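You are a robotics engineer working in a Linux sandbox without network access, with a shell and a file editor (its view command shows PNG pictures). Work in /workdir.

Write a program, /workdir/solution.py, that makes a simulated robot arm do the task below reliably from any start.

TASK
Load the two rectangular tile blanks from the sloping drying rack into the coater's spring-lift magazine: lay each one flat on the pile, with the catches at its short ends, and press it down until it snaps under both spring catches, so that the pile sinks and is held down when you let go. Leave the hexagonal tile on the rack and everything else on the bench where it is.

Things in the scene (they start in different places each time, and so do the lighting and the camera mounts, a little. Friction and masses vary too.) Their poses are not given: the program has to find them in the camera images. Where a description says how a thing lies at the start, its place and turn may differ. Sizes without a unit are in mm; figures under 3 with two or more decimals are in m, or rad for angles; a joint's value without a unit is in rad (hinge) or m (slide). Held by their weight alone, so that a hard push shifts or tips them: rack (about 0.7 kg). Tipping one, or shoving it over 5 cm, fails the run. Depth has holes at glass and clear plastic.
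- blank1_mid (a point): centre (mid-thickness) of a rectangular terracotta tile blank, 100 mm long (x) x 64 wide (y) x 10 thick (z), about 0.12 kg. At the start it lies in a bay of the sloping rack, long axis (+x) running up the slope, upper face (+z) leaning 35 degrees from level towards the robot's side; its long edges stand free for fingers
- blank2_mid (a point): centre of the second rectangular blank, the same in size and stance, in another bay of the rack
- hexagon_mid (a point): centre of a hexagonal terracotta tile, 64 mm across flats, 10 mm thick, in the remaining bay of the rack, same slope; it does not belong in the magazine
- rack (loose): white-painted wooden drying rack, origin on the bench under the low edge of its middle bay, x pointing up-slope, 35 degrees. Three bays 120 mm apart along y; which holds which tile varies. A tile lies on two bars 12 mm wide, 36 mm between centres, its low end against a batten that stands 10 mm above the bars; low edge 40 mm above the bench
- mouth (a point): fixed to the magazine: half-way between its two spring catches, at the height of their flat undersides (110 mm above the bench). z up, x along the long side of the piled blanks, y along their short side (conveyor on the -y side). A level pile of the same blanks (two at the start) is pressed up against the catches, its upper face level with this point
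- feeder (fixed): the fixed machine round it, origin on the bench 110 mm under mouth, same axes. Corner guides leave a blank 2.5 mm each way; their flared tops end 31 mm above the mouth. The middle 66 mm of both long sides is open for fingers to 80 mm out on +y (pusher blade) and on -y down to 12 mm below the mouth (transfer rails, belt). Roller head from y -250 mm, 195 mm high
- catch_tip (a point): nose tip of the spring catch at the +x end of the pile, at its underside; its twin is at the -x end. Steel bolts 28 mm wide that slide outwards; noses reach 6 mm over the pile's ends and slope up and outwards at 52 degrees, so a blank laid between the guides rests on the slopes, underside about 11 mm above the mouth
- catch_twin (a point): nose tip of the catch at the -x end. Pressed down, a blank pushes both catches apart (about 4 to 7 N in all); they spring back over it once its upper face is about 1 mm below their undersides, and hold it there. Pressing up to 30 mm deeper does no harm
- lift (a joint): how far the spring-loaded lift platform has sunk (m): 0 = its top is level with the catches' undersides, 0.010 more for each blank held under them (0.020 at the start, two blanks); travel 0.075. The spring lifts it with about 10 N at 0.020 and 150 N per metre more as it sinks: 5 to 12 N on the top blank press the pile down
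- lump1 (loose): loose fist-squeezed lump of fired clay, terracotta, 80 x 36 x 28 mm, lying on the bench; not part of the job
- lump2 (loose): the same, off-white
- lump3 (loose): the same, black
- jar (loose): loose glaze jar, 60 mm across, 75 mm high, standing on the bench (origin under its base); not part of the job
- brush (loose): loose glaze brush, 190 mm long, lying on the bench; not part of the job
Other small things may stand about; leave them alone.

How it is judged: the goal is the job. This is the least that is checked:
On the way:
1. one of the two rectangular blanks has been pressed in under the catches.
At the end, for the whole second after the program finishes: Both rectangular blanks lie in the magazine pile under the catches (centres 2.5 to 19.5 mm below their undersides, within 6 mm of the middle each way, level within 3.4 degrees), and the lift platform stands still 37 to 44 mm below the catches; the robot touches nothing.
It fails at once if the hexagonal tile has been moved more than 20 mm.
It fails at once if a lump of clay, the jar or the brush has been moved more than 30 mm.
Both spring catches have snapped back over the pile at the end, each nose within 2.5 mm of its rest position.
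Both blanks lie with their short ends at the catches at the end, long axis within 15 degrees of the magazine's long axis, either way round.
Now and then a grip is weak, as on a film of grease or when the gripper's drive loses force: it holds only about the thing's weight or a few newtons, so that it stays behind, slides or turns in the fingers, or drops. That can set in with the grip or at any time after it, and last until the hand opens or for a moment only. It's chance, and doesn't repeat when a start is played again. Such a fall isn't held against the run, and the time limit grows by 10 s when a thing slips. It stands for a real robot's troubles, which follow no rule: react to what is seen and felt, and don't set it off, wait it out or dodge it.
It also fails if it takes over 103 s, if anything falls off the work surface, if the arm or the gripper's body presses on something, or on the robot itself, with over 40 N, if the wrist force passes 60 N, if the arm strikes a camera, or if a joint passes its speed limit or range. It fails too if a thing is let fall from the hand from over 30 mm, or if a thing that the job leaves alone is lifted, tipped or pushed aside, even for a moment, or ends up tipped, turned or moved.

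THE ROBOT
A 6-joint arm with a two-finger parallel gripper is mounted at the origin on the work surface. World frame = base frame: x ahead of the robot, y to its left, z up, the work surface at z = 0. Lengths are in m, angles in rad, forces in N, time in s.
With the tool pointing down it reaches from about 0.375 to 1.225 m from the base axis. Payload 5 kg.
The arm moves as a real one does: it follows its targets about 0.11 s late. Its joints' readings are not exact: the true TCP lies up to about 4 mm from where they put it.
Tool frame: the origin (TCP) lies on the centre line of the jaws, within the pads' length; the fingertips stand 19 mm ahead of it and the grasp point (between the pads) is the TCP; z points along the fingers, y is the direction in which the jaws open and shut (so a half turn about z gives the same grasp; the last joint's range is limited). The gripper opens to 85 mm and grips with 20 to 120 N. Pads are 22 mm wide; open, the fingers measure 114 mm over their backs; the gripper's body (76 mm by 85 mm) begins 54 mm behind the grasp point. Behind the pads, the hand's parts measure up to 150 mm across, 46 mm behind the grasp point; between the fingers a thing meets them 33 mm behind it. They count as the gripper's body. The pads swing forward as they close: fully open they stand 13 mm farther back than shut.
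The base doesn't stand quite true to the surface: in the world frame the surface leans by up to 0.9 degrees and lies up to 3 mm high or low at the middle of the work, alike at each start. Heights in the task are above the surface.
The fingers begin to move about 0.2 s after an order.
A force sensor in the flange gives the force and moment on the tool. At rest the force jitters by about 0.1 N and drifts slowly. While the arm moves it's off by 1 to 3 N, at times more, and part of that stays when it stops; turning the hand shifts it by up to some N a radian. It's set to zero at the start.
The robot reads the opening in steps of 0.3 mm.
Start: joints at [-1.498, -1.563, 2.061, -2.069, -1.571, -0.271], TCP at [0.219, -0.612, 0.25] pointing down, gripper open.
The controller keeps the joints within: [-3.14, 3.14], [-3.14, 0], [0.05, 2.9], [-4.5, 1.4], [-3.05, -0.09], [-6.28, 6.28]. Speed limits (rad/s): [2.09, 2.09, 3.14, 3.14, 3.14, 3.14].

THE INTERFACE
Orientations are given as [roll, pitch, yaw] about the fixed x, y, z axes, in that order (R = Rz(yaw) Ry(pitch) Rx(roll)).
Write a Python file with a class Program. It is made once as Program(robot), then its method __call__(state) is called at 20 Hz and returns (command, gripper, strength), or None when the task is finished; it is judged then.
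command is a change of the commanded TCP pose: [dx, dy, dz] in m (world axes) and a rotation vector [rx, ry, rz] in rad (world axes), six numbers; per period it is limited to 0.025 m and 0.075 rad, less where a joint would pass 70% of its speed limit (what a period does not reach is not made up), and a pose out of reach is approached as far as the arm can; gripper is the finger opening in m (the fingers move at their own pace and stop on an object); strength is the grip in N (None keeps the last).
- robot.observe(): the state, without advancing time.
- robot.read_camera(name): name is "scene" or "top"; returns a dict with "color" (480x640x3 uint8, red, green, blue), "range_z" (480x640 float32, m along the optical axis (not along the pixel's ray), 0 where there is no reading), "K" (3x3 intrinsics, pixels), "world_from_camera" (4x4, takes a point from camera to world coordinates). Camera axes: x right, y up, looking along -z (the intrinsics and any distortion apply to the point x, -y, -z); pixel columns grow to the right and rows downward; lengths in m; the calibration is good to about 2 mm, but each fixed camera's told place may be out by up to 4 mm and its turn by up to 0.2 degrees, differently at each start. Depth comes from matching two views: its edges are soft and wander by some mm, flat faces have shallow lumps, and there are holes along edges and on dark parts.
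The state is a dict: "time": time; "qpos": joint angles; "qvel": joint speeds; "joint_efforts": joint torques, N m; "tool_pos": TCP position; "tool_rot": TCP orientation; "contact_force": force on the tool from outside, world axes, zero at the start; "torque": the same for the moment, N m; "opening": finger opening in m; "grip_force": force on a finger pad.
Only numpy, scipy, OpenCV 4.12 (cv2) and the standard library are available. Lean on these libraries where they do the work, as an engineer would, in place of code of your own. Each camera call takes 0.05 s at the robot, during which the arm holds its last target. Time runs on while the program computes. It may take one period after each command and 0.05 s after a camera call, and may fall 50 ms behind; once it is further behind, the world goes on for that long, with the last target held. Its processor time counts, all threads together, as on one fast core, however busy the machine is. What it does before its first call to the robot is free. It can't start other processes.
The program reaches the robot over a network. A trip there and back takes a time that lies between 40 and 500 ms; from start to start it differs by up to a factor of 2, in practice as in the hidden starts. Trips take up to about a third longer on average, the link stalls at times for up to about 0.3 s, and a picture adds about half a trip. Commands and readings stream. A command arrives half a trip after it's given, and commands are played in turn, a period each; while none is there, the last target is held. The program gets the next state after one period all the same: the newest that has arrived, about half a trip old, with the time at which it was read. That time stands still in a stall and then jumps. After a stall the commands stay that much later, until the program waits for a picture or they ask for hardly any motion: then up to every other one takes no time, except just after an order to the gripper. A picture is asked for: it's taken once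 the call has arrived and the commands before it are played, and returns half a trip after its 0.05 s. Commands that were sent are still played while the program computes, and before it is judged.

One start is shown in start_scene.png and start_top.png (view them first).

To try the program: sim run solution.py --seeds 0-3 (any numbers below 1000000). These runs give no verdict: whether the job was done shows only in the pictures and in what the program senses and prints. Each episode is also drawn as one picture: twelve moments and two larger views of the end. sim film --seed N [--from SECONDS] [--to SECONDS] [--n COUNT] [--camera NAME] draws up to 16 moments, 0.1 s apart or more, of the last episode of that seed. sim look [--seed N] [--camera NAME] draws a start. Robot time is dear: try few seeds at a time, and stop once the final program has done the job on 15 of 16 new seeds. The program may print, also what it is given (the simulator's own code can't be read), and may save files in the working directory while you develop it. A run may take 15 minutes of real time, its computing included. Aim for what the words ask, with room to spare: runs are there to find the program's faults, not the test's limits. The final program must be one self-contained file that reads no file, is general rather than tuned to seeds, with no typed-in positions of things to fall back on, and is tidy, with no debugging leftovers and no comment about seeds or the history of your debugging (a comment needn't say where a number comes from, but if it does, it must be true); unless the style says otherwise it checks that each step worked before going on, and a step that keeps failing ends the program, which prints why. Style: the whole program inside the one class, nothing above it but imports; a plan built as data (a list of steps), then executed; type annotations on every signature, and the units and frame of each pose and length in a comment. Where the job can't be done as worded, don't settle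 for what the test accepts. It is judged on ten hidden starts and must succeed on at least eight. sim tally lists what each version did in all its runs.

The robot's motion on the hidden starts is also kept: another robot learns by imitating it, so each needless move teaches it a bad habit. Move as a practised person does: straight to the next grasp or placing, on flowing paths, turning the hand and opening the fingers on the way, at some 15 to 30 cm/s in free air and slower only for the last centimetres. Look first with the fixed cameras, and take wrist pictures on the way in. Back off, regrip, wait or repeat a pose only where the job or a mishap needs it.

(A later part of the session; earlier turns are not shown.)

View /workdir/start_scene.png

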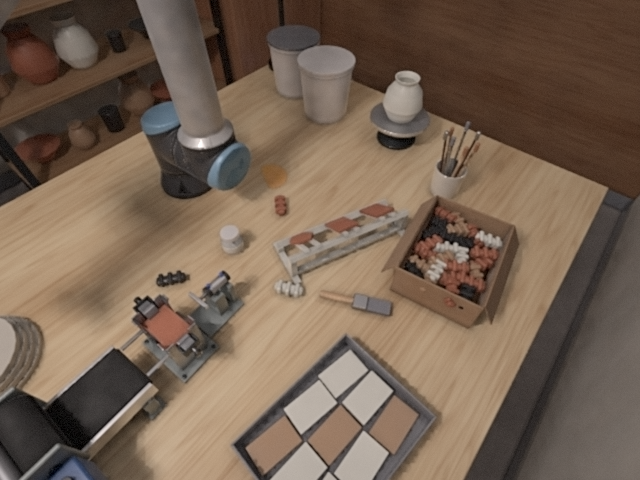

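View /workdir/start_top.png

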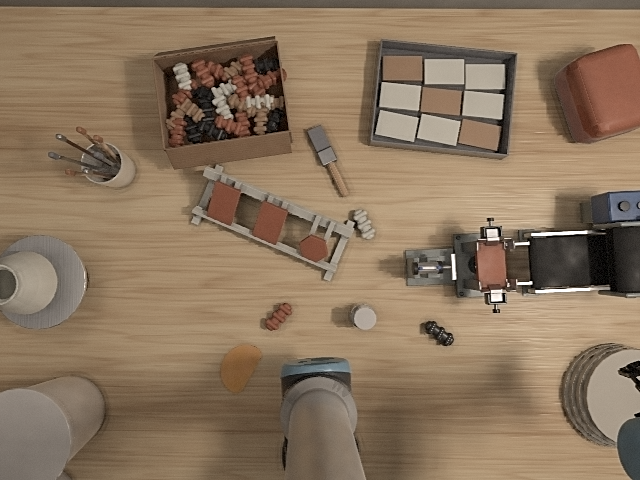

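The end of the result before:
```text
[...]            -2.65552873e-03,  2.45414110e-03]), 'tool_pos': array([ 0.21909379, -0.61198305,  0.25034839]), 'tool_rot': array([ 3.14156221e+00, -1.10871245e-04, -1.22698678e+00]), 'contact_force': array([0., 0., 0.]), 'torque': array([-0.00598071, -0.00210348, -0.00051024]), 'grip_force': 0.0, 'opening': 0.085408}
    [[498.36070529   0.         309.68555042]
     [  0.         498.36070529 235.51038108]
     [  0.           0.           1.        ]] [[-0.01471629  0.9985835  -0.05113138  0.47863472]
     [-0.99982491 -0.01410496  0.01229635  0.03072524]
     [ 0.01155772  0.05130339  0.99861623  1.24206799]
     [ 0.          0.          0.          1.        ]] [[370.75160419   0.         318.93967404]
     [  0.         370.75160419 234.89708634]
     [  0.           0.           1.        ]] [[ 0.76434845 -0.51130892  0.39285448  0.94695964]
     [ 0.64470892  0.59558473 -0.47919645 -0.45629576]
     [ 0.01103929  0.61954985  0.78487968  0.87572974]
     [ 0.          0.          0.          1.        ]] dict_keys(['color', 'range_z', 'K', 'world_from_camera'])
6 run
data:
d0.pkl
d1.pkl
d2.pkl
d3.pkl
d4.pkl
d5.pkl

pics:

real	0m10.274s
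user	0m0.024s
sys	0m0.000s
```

```bash
cd /workdir; cat > v.py <<'E'
import numpy as np, pickle, cv2
def cloud(f):
    K=f['K'];T=f['world_from_camera'];z=f['range_z'].astype(float)
    v,u=np.mgrid[:480,:640]
    P=np.stack([(u-K[0,2])/K[0,0]*z,-(v-K[1,2])/K[1,1]*z,-z],-1)
    return P@T[:3,:3].T+T[:3,3]
def load(i): return pickle.load(open(f'data/d{i}.pkl','rb'))
if __name__=='__main__':
    for c in ('top','scene'):
        im=[load(i)[c+'0']['color'][...,::-1] for i in range(6)]
        cv2.imwrite(f'pics/all_{c}.png',np.vstack([np.hstack(im[:3]),np.hstack(im[3:])]))
    d=load(3)
    for c,box in (('top',(170,130,570,350)),('scene',(100,180,440,400))):
        f=d[c+'0'];P=cloud(f)
        h=cv2.applyColorMap(np.clip((P[...,2]+.02)/.2*255,0,255).astype(np.uint8),cv2.COLORMAP_TURBO);h[f['range_z']==0]=0
        x0,y0,x1,y1=box
        cv2.imwrite(f'pics/z_{c}.png',cv2.resize(np.vstack([f['color'][y0:y1,x0:x1,::-1],h[y0:y1,x0:x1]]),None,fx=4,fy=4,interpolation=cv2.INTER_NEAREST))
E
python3 v.py
```

View /workdir/pics/all_top.png

View /workdir/pics/all_scene.png

View /workdir/pics/z_top.png

View /workdir/pics/z_scene.png

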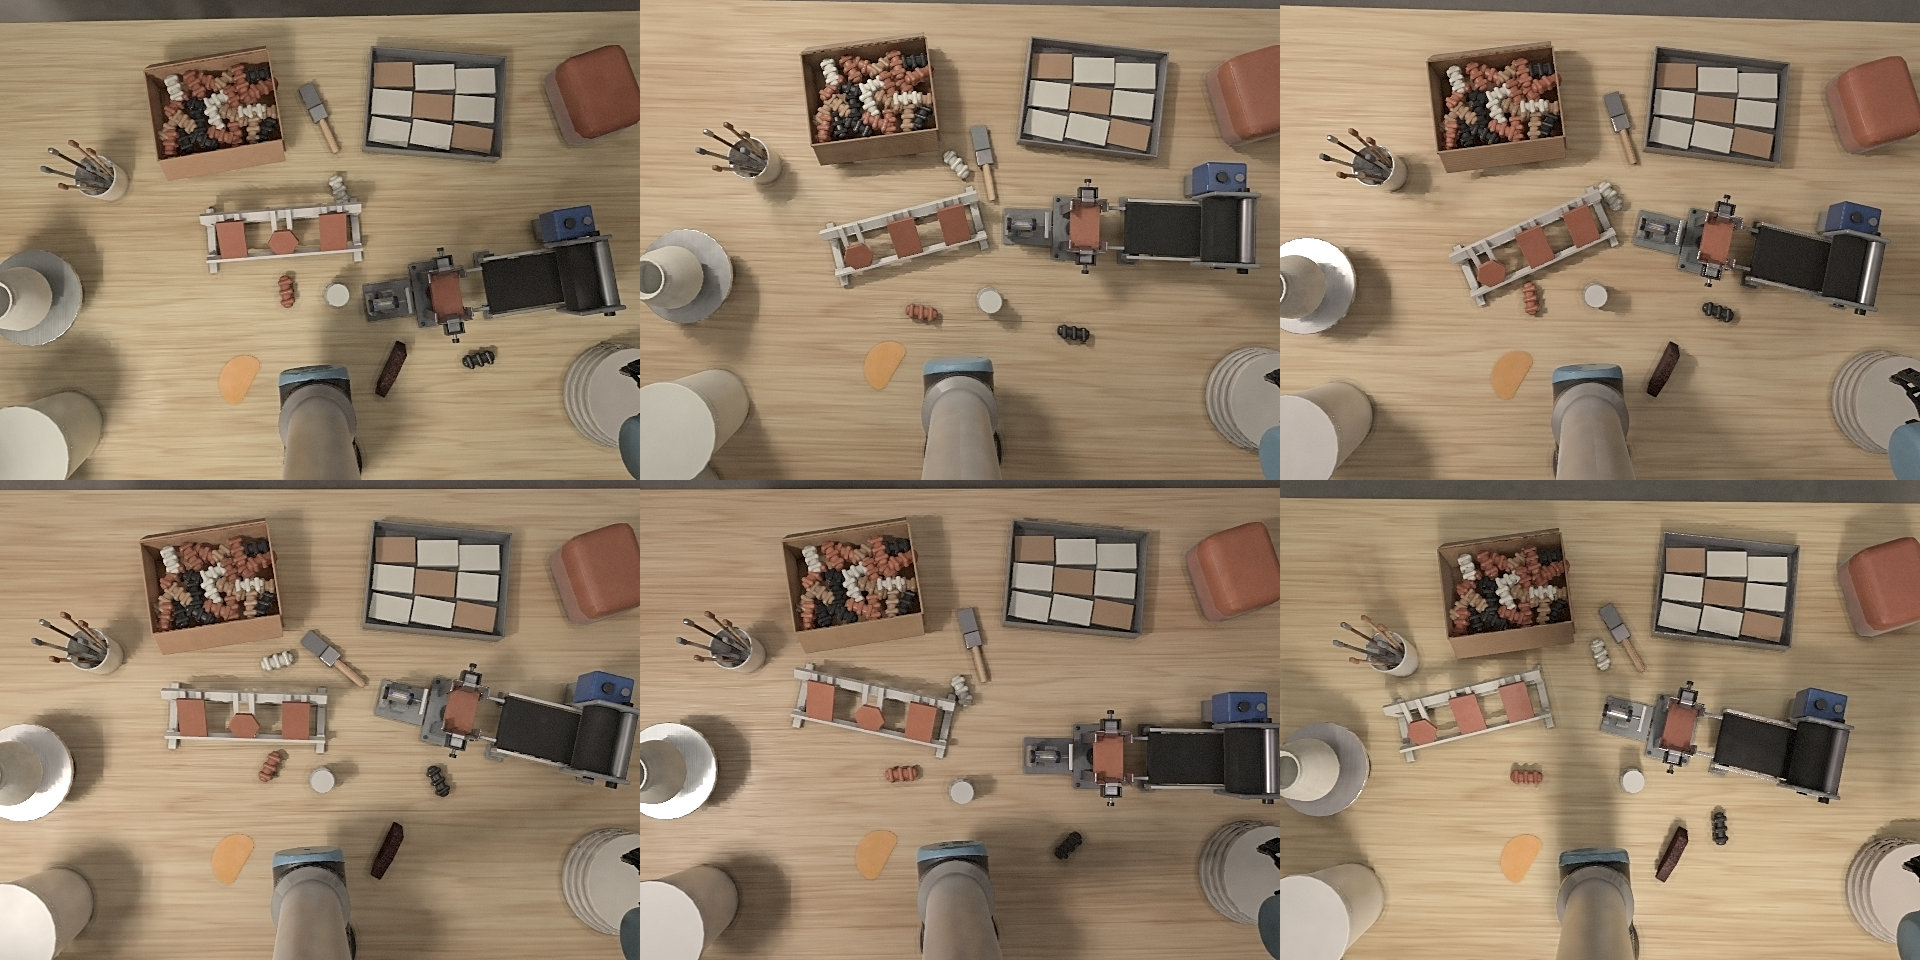

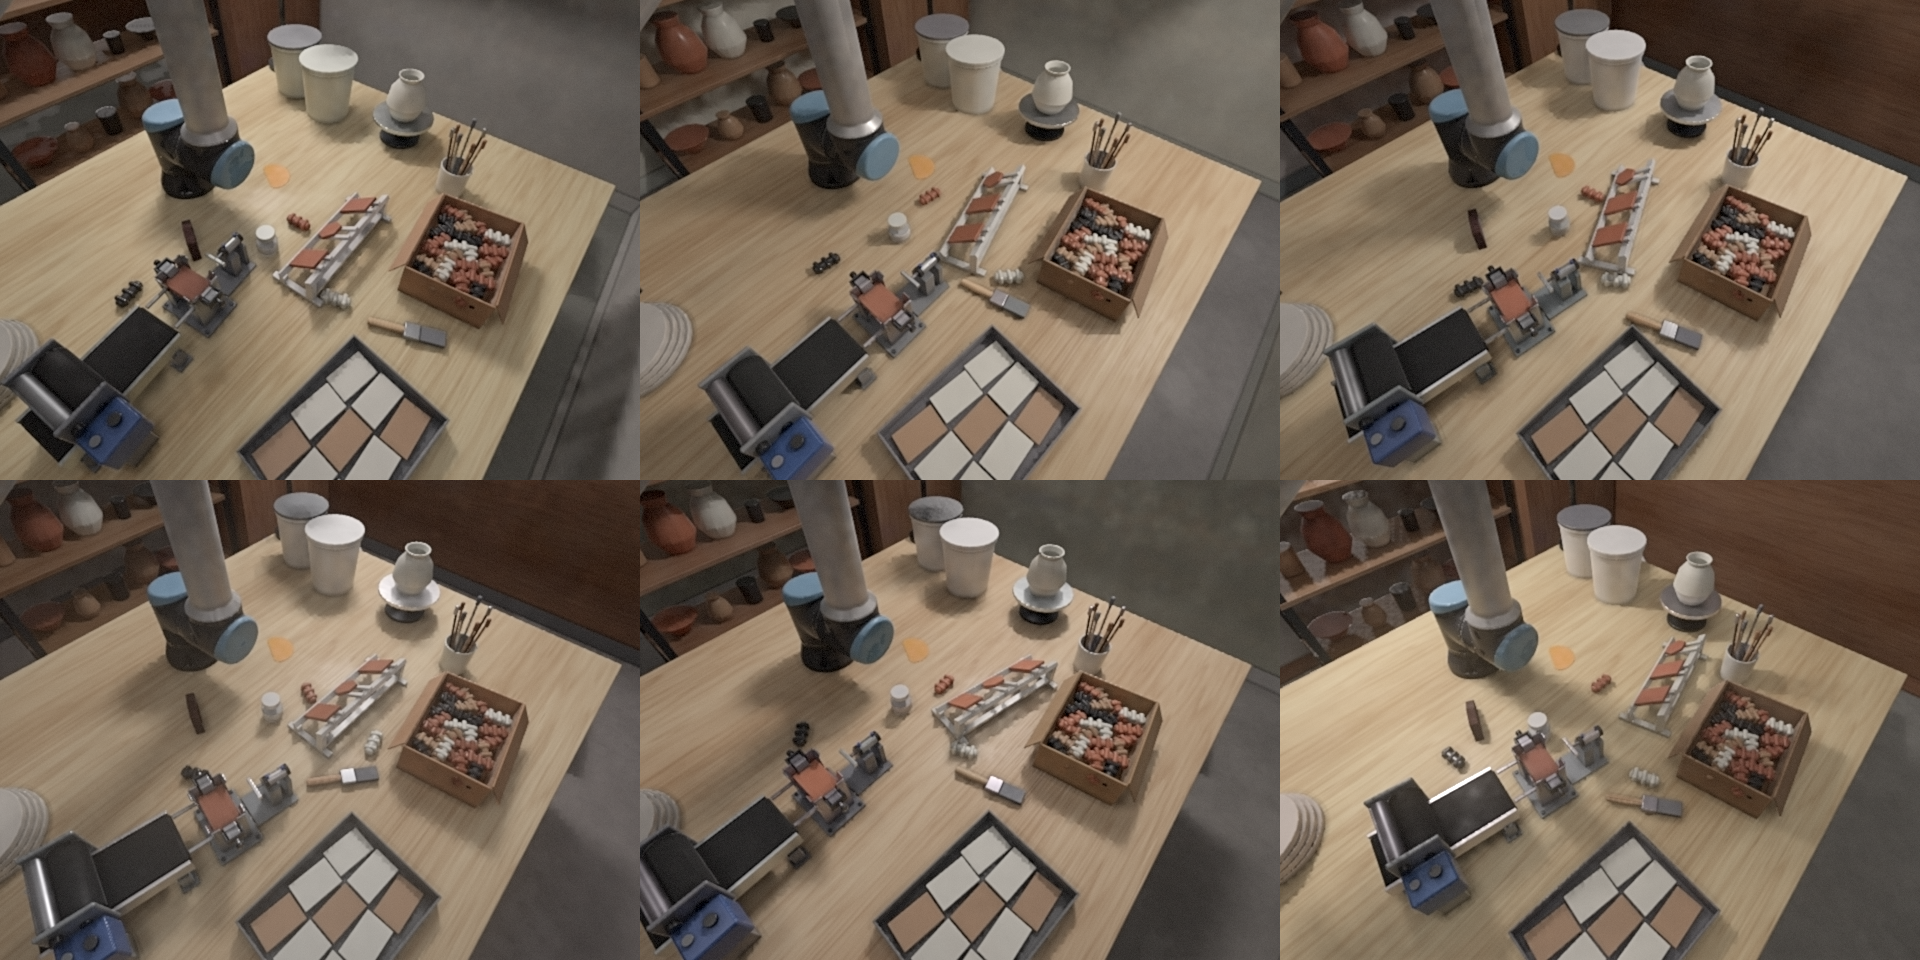

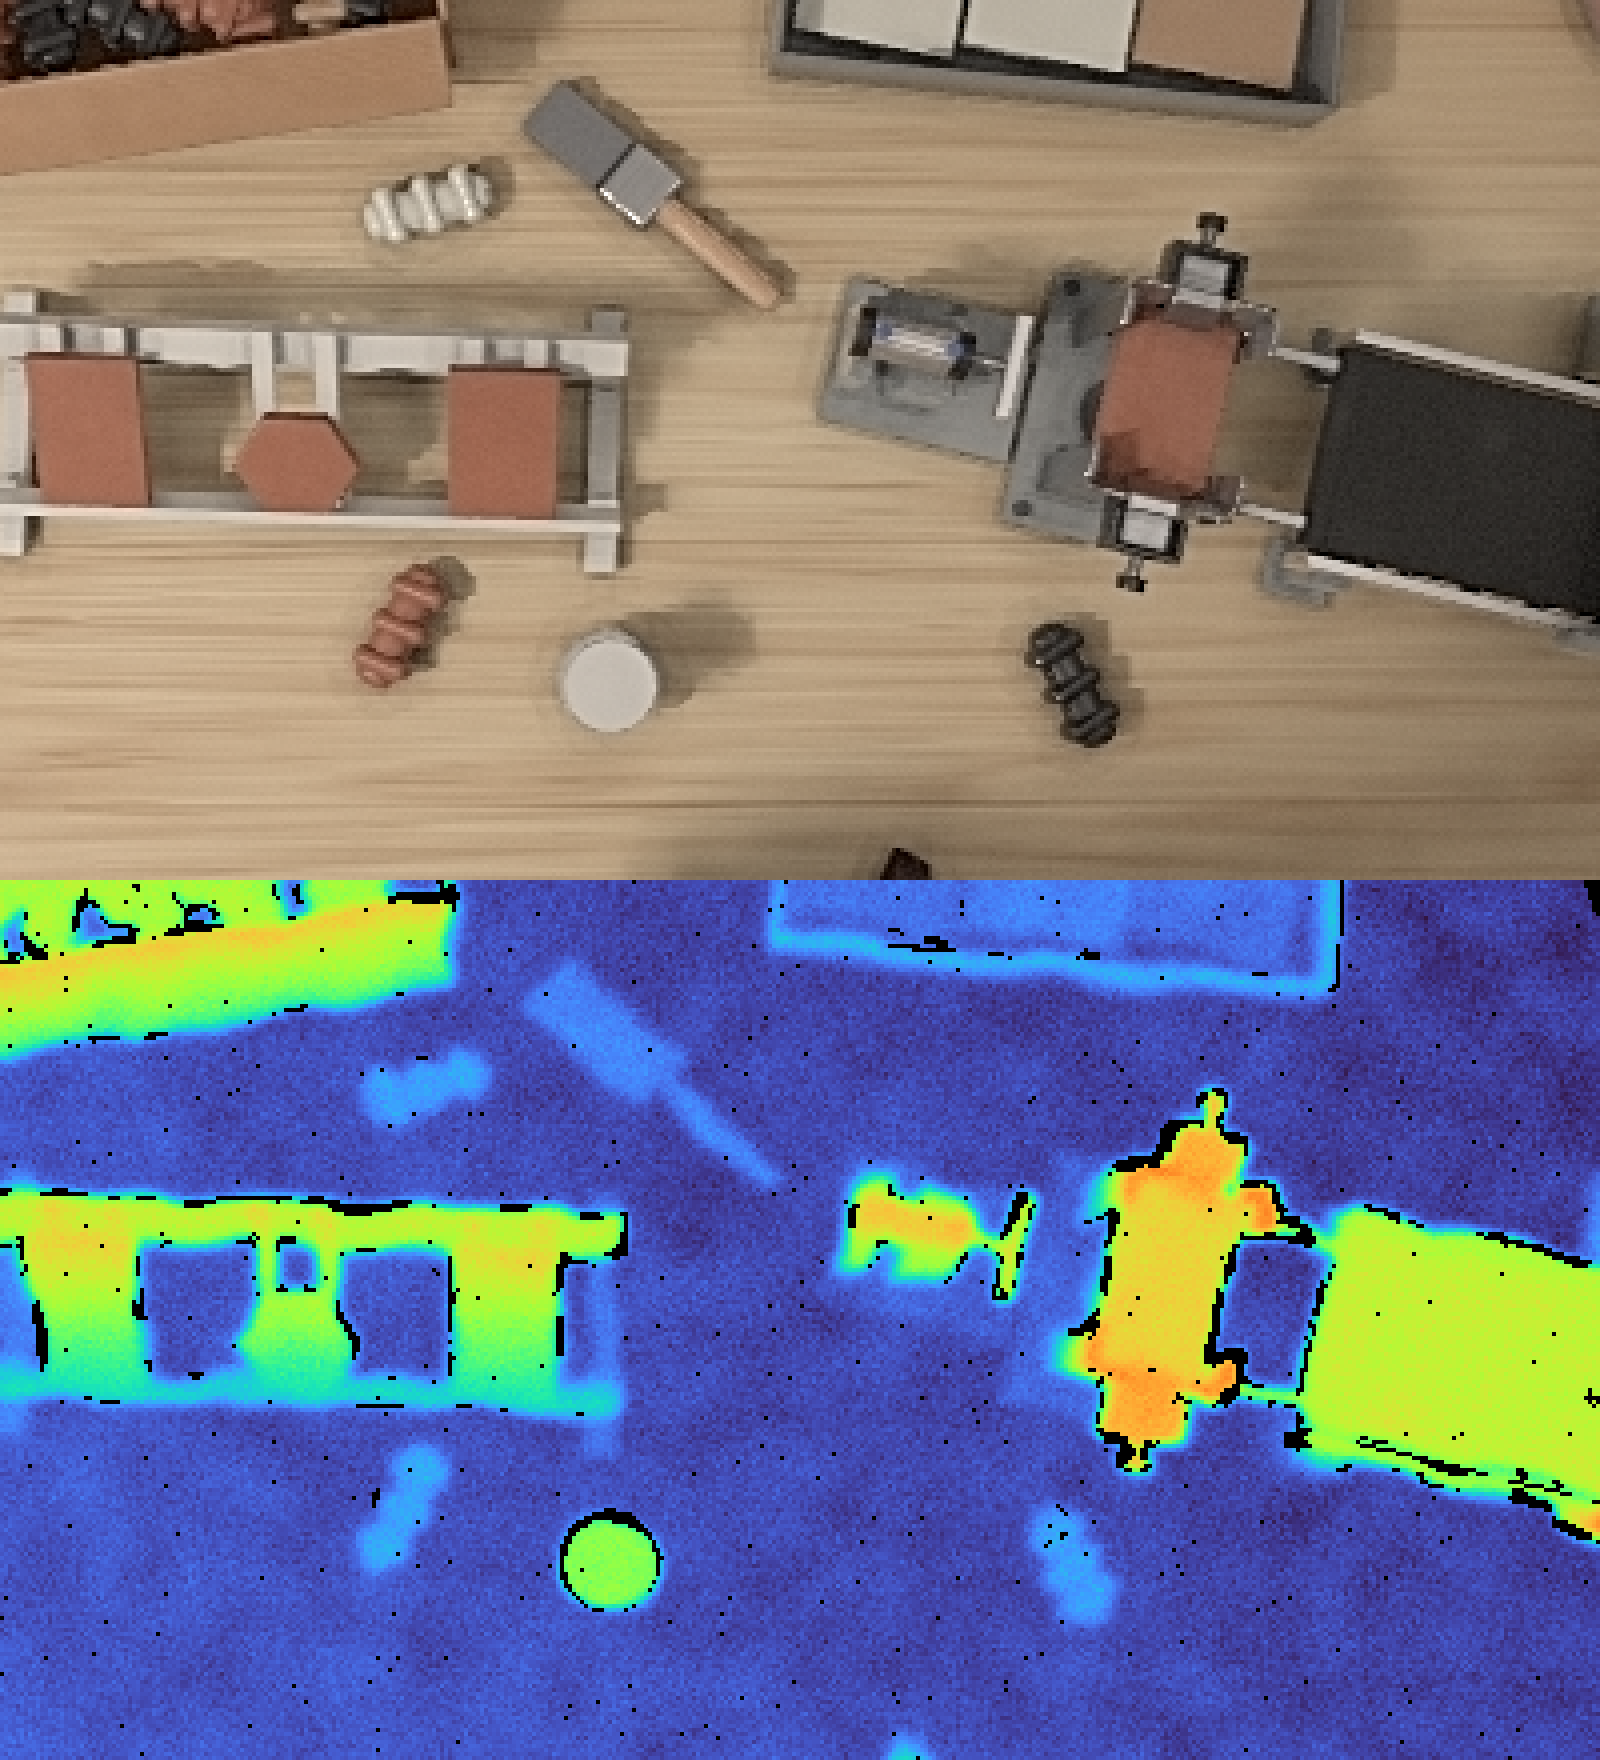

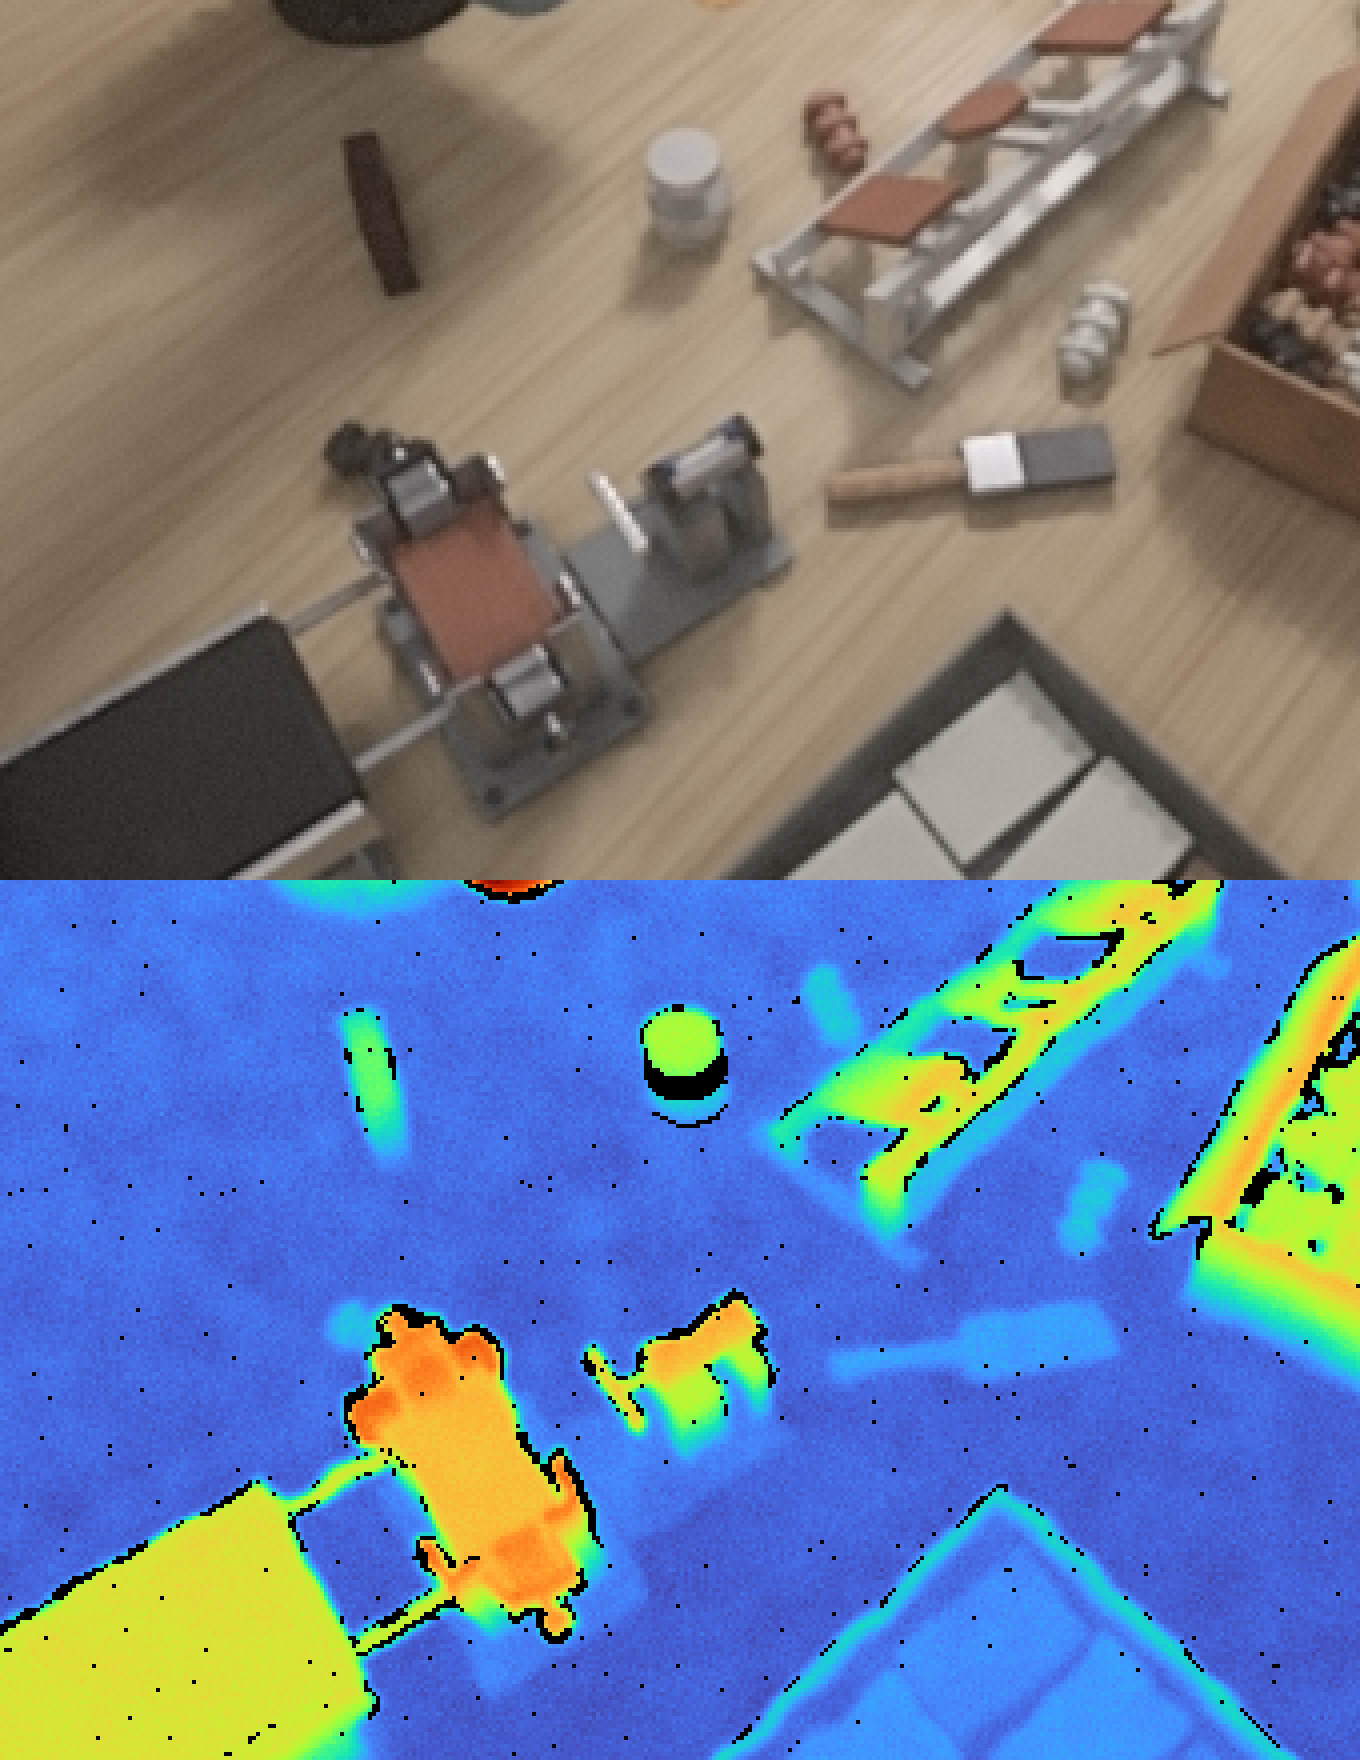

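```bash
cd /workdir; cat > a.py <<'E'
from v import *
np.set_printoptions(precision=4,suppress=True,linewidth=150)
ims=[]
for i in range(6):
    d=load(i);row=[]
    for c in ('top0','top1','scene0','scene1'):
        f=d[c];P=cloud(f)
        m=(f['range_z']>0)&(abs(P[...,2])<.025)&(P[...,0]>.15)&(P[...,0]<.85)&(abs(P[...,1])<.55)
        Q=P[m];A=np.c_[Q[:,0]-.5,Q[:,1],np.ones(len(Q))];k=np.ones(len(Q),bool)
        for t in (.01,.006,.005,.005):
            co=np.linalg.lstsq(A[k],Q[k,2],rcond=None)[0];r=Q[:,2]-A@co;k=abs(r)<t
        print(i,c,co*1000,r[k].std()*1000)
        R=P[...,2]-(co[0]*(P[...,0]-.5)+co[1]*P[...,1]+co[2])
        if i<3 and c!='scene1':row.append(cv2.applyColorMap(np.clip((R+.008)/.016*255,0,255).astype(np.uint8),cv2.COLORMAP_TURBO))
    if row:ims.append(np.hstack(row))
cv2.imwrite('pics/res.png',np.vstack(ims))
rows=[]
for c in ('top0','scene0'):
  row=[]
  for i in range(6):
    f=load(i)[c];P=cloud(f);col=f['color'].astype(float)
    m=(col[...,0]>1.4*col[...,1])&(abs(P[...,2]-.11)<.012)&(P[...,1]<-.15)&(P[...,0]<.65)&(P[...,1]>-.6)&(P[...,0]>.25)
    v,u=np.nonzero(m);u=int(np.median(u));v=int(np.median(v))
    row.append(cv2.resize(f['color'][v-40:v+40,u-35:u+35,::-1],None,fx=7,fy=7,interpolation=cv2.INTER_CUBIC))
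  rows+= [np.hstack(row[:3]),np.hstack(row[3:])]
cv2.imwrite('pics/mag_t.png',np.vstack(rows[:2]));cv2.imwrite('pics/mag_s.png',np.vstack(rows[2:]))
E
python3 a.py
```

View /workdir/pics/res.png

View /workdir/pics/mag_t.png

View /workdir/pics/mag_s.png

```text
0 top0 [-7.3686  8.2731 -1.7278] 2.4045057454837093
0 top1 [-7.5752  8.1725 -1.6951] 2.413118959630404
0 scene0 [-5.6759  6.4752 -1.4195] 2.0838026078150262
0 scene1 [-5.9037  6.395  -1.373 ] 2.0668910694143356
1 top0 [-4.1725  3.6091  1.7183] 2.401661115922042
1 top1 [-4.5083  3.4389  1.6544] 2.3948881933877924
1 scene0 [-3.1637  4.9671  1.0537] 2.140392577290832
1 scene1 [-3.3832  4.9732  1.0926] 2.1341301627193943
2 top0 [-4.2031  5.4437  4.1983] 2.404380933266418
2 top1 [-3.8703  5.3561  4.2528] 2.4087131029469857
2 scene0 [-6.0408  9.1272  0.8989] 2.121735225879823
2 scene1 [-5.9616  9.2698  0.9383] 2.1356852305653704
3 top0 [-4.5324  7.0332 -3.2113] 2.3636545715470803
3 top1 [-4.2075  7.2597 -3.0309] 2.374852375518094
3 scene0 [-8.1423  8.8449  6.1332] 2.1183700782254635
3 scene1 [-8.2842  8.9443  6.1126] 2.1322089800694295
4 top0 [-6.112   6.0351 -5.0003] 2.4079635436943785
4 top1 [-6.7103  6.4986 -5.0721] 2.40283438459287
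4 scene0 [-6.9556  4.3705  4.012 ] 2.0901389643081196
4 scene1 [-6.6006  3.9304  4.0302] 2.1006693171805995
5 top0 [-4.6212  7.4654 -2.2297] 2.411728451413739
5 top1 [-4.8136  7.5678 -2.2692] 2.412659450287619
5 scene0 [-7.6424  5.5731  5.4653] 2.1452414964090707
5 scene1 [-7.757   5.7113  5.4287] 2.138204485360786
```

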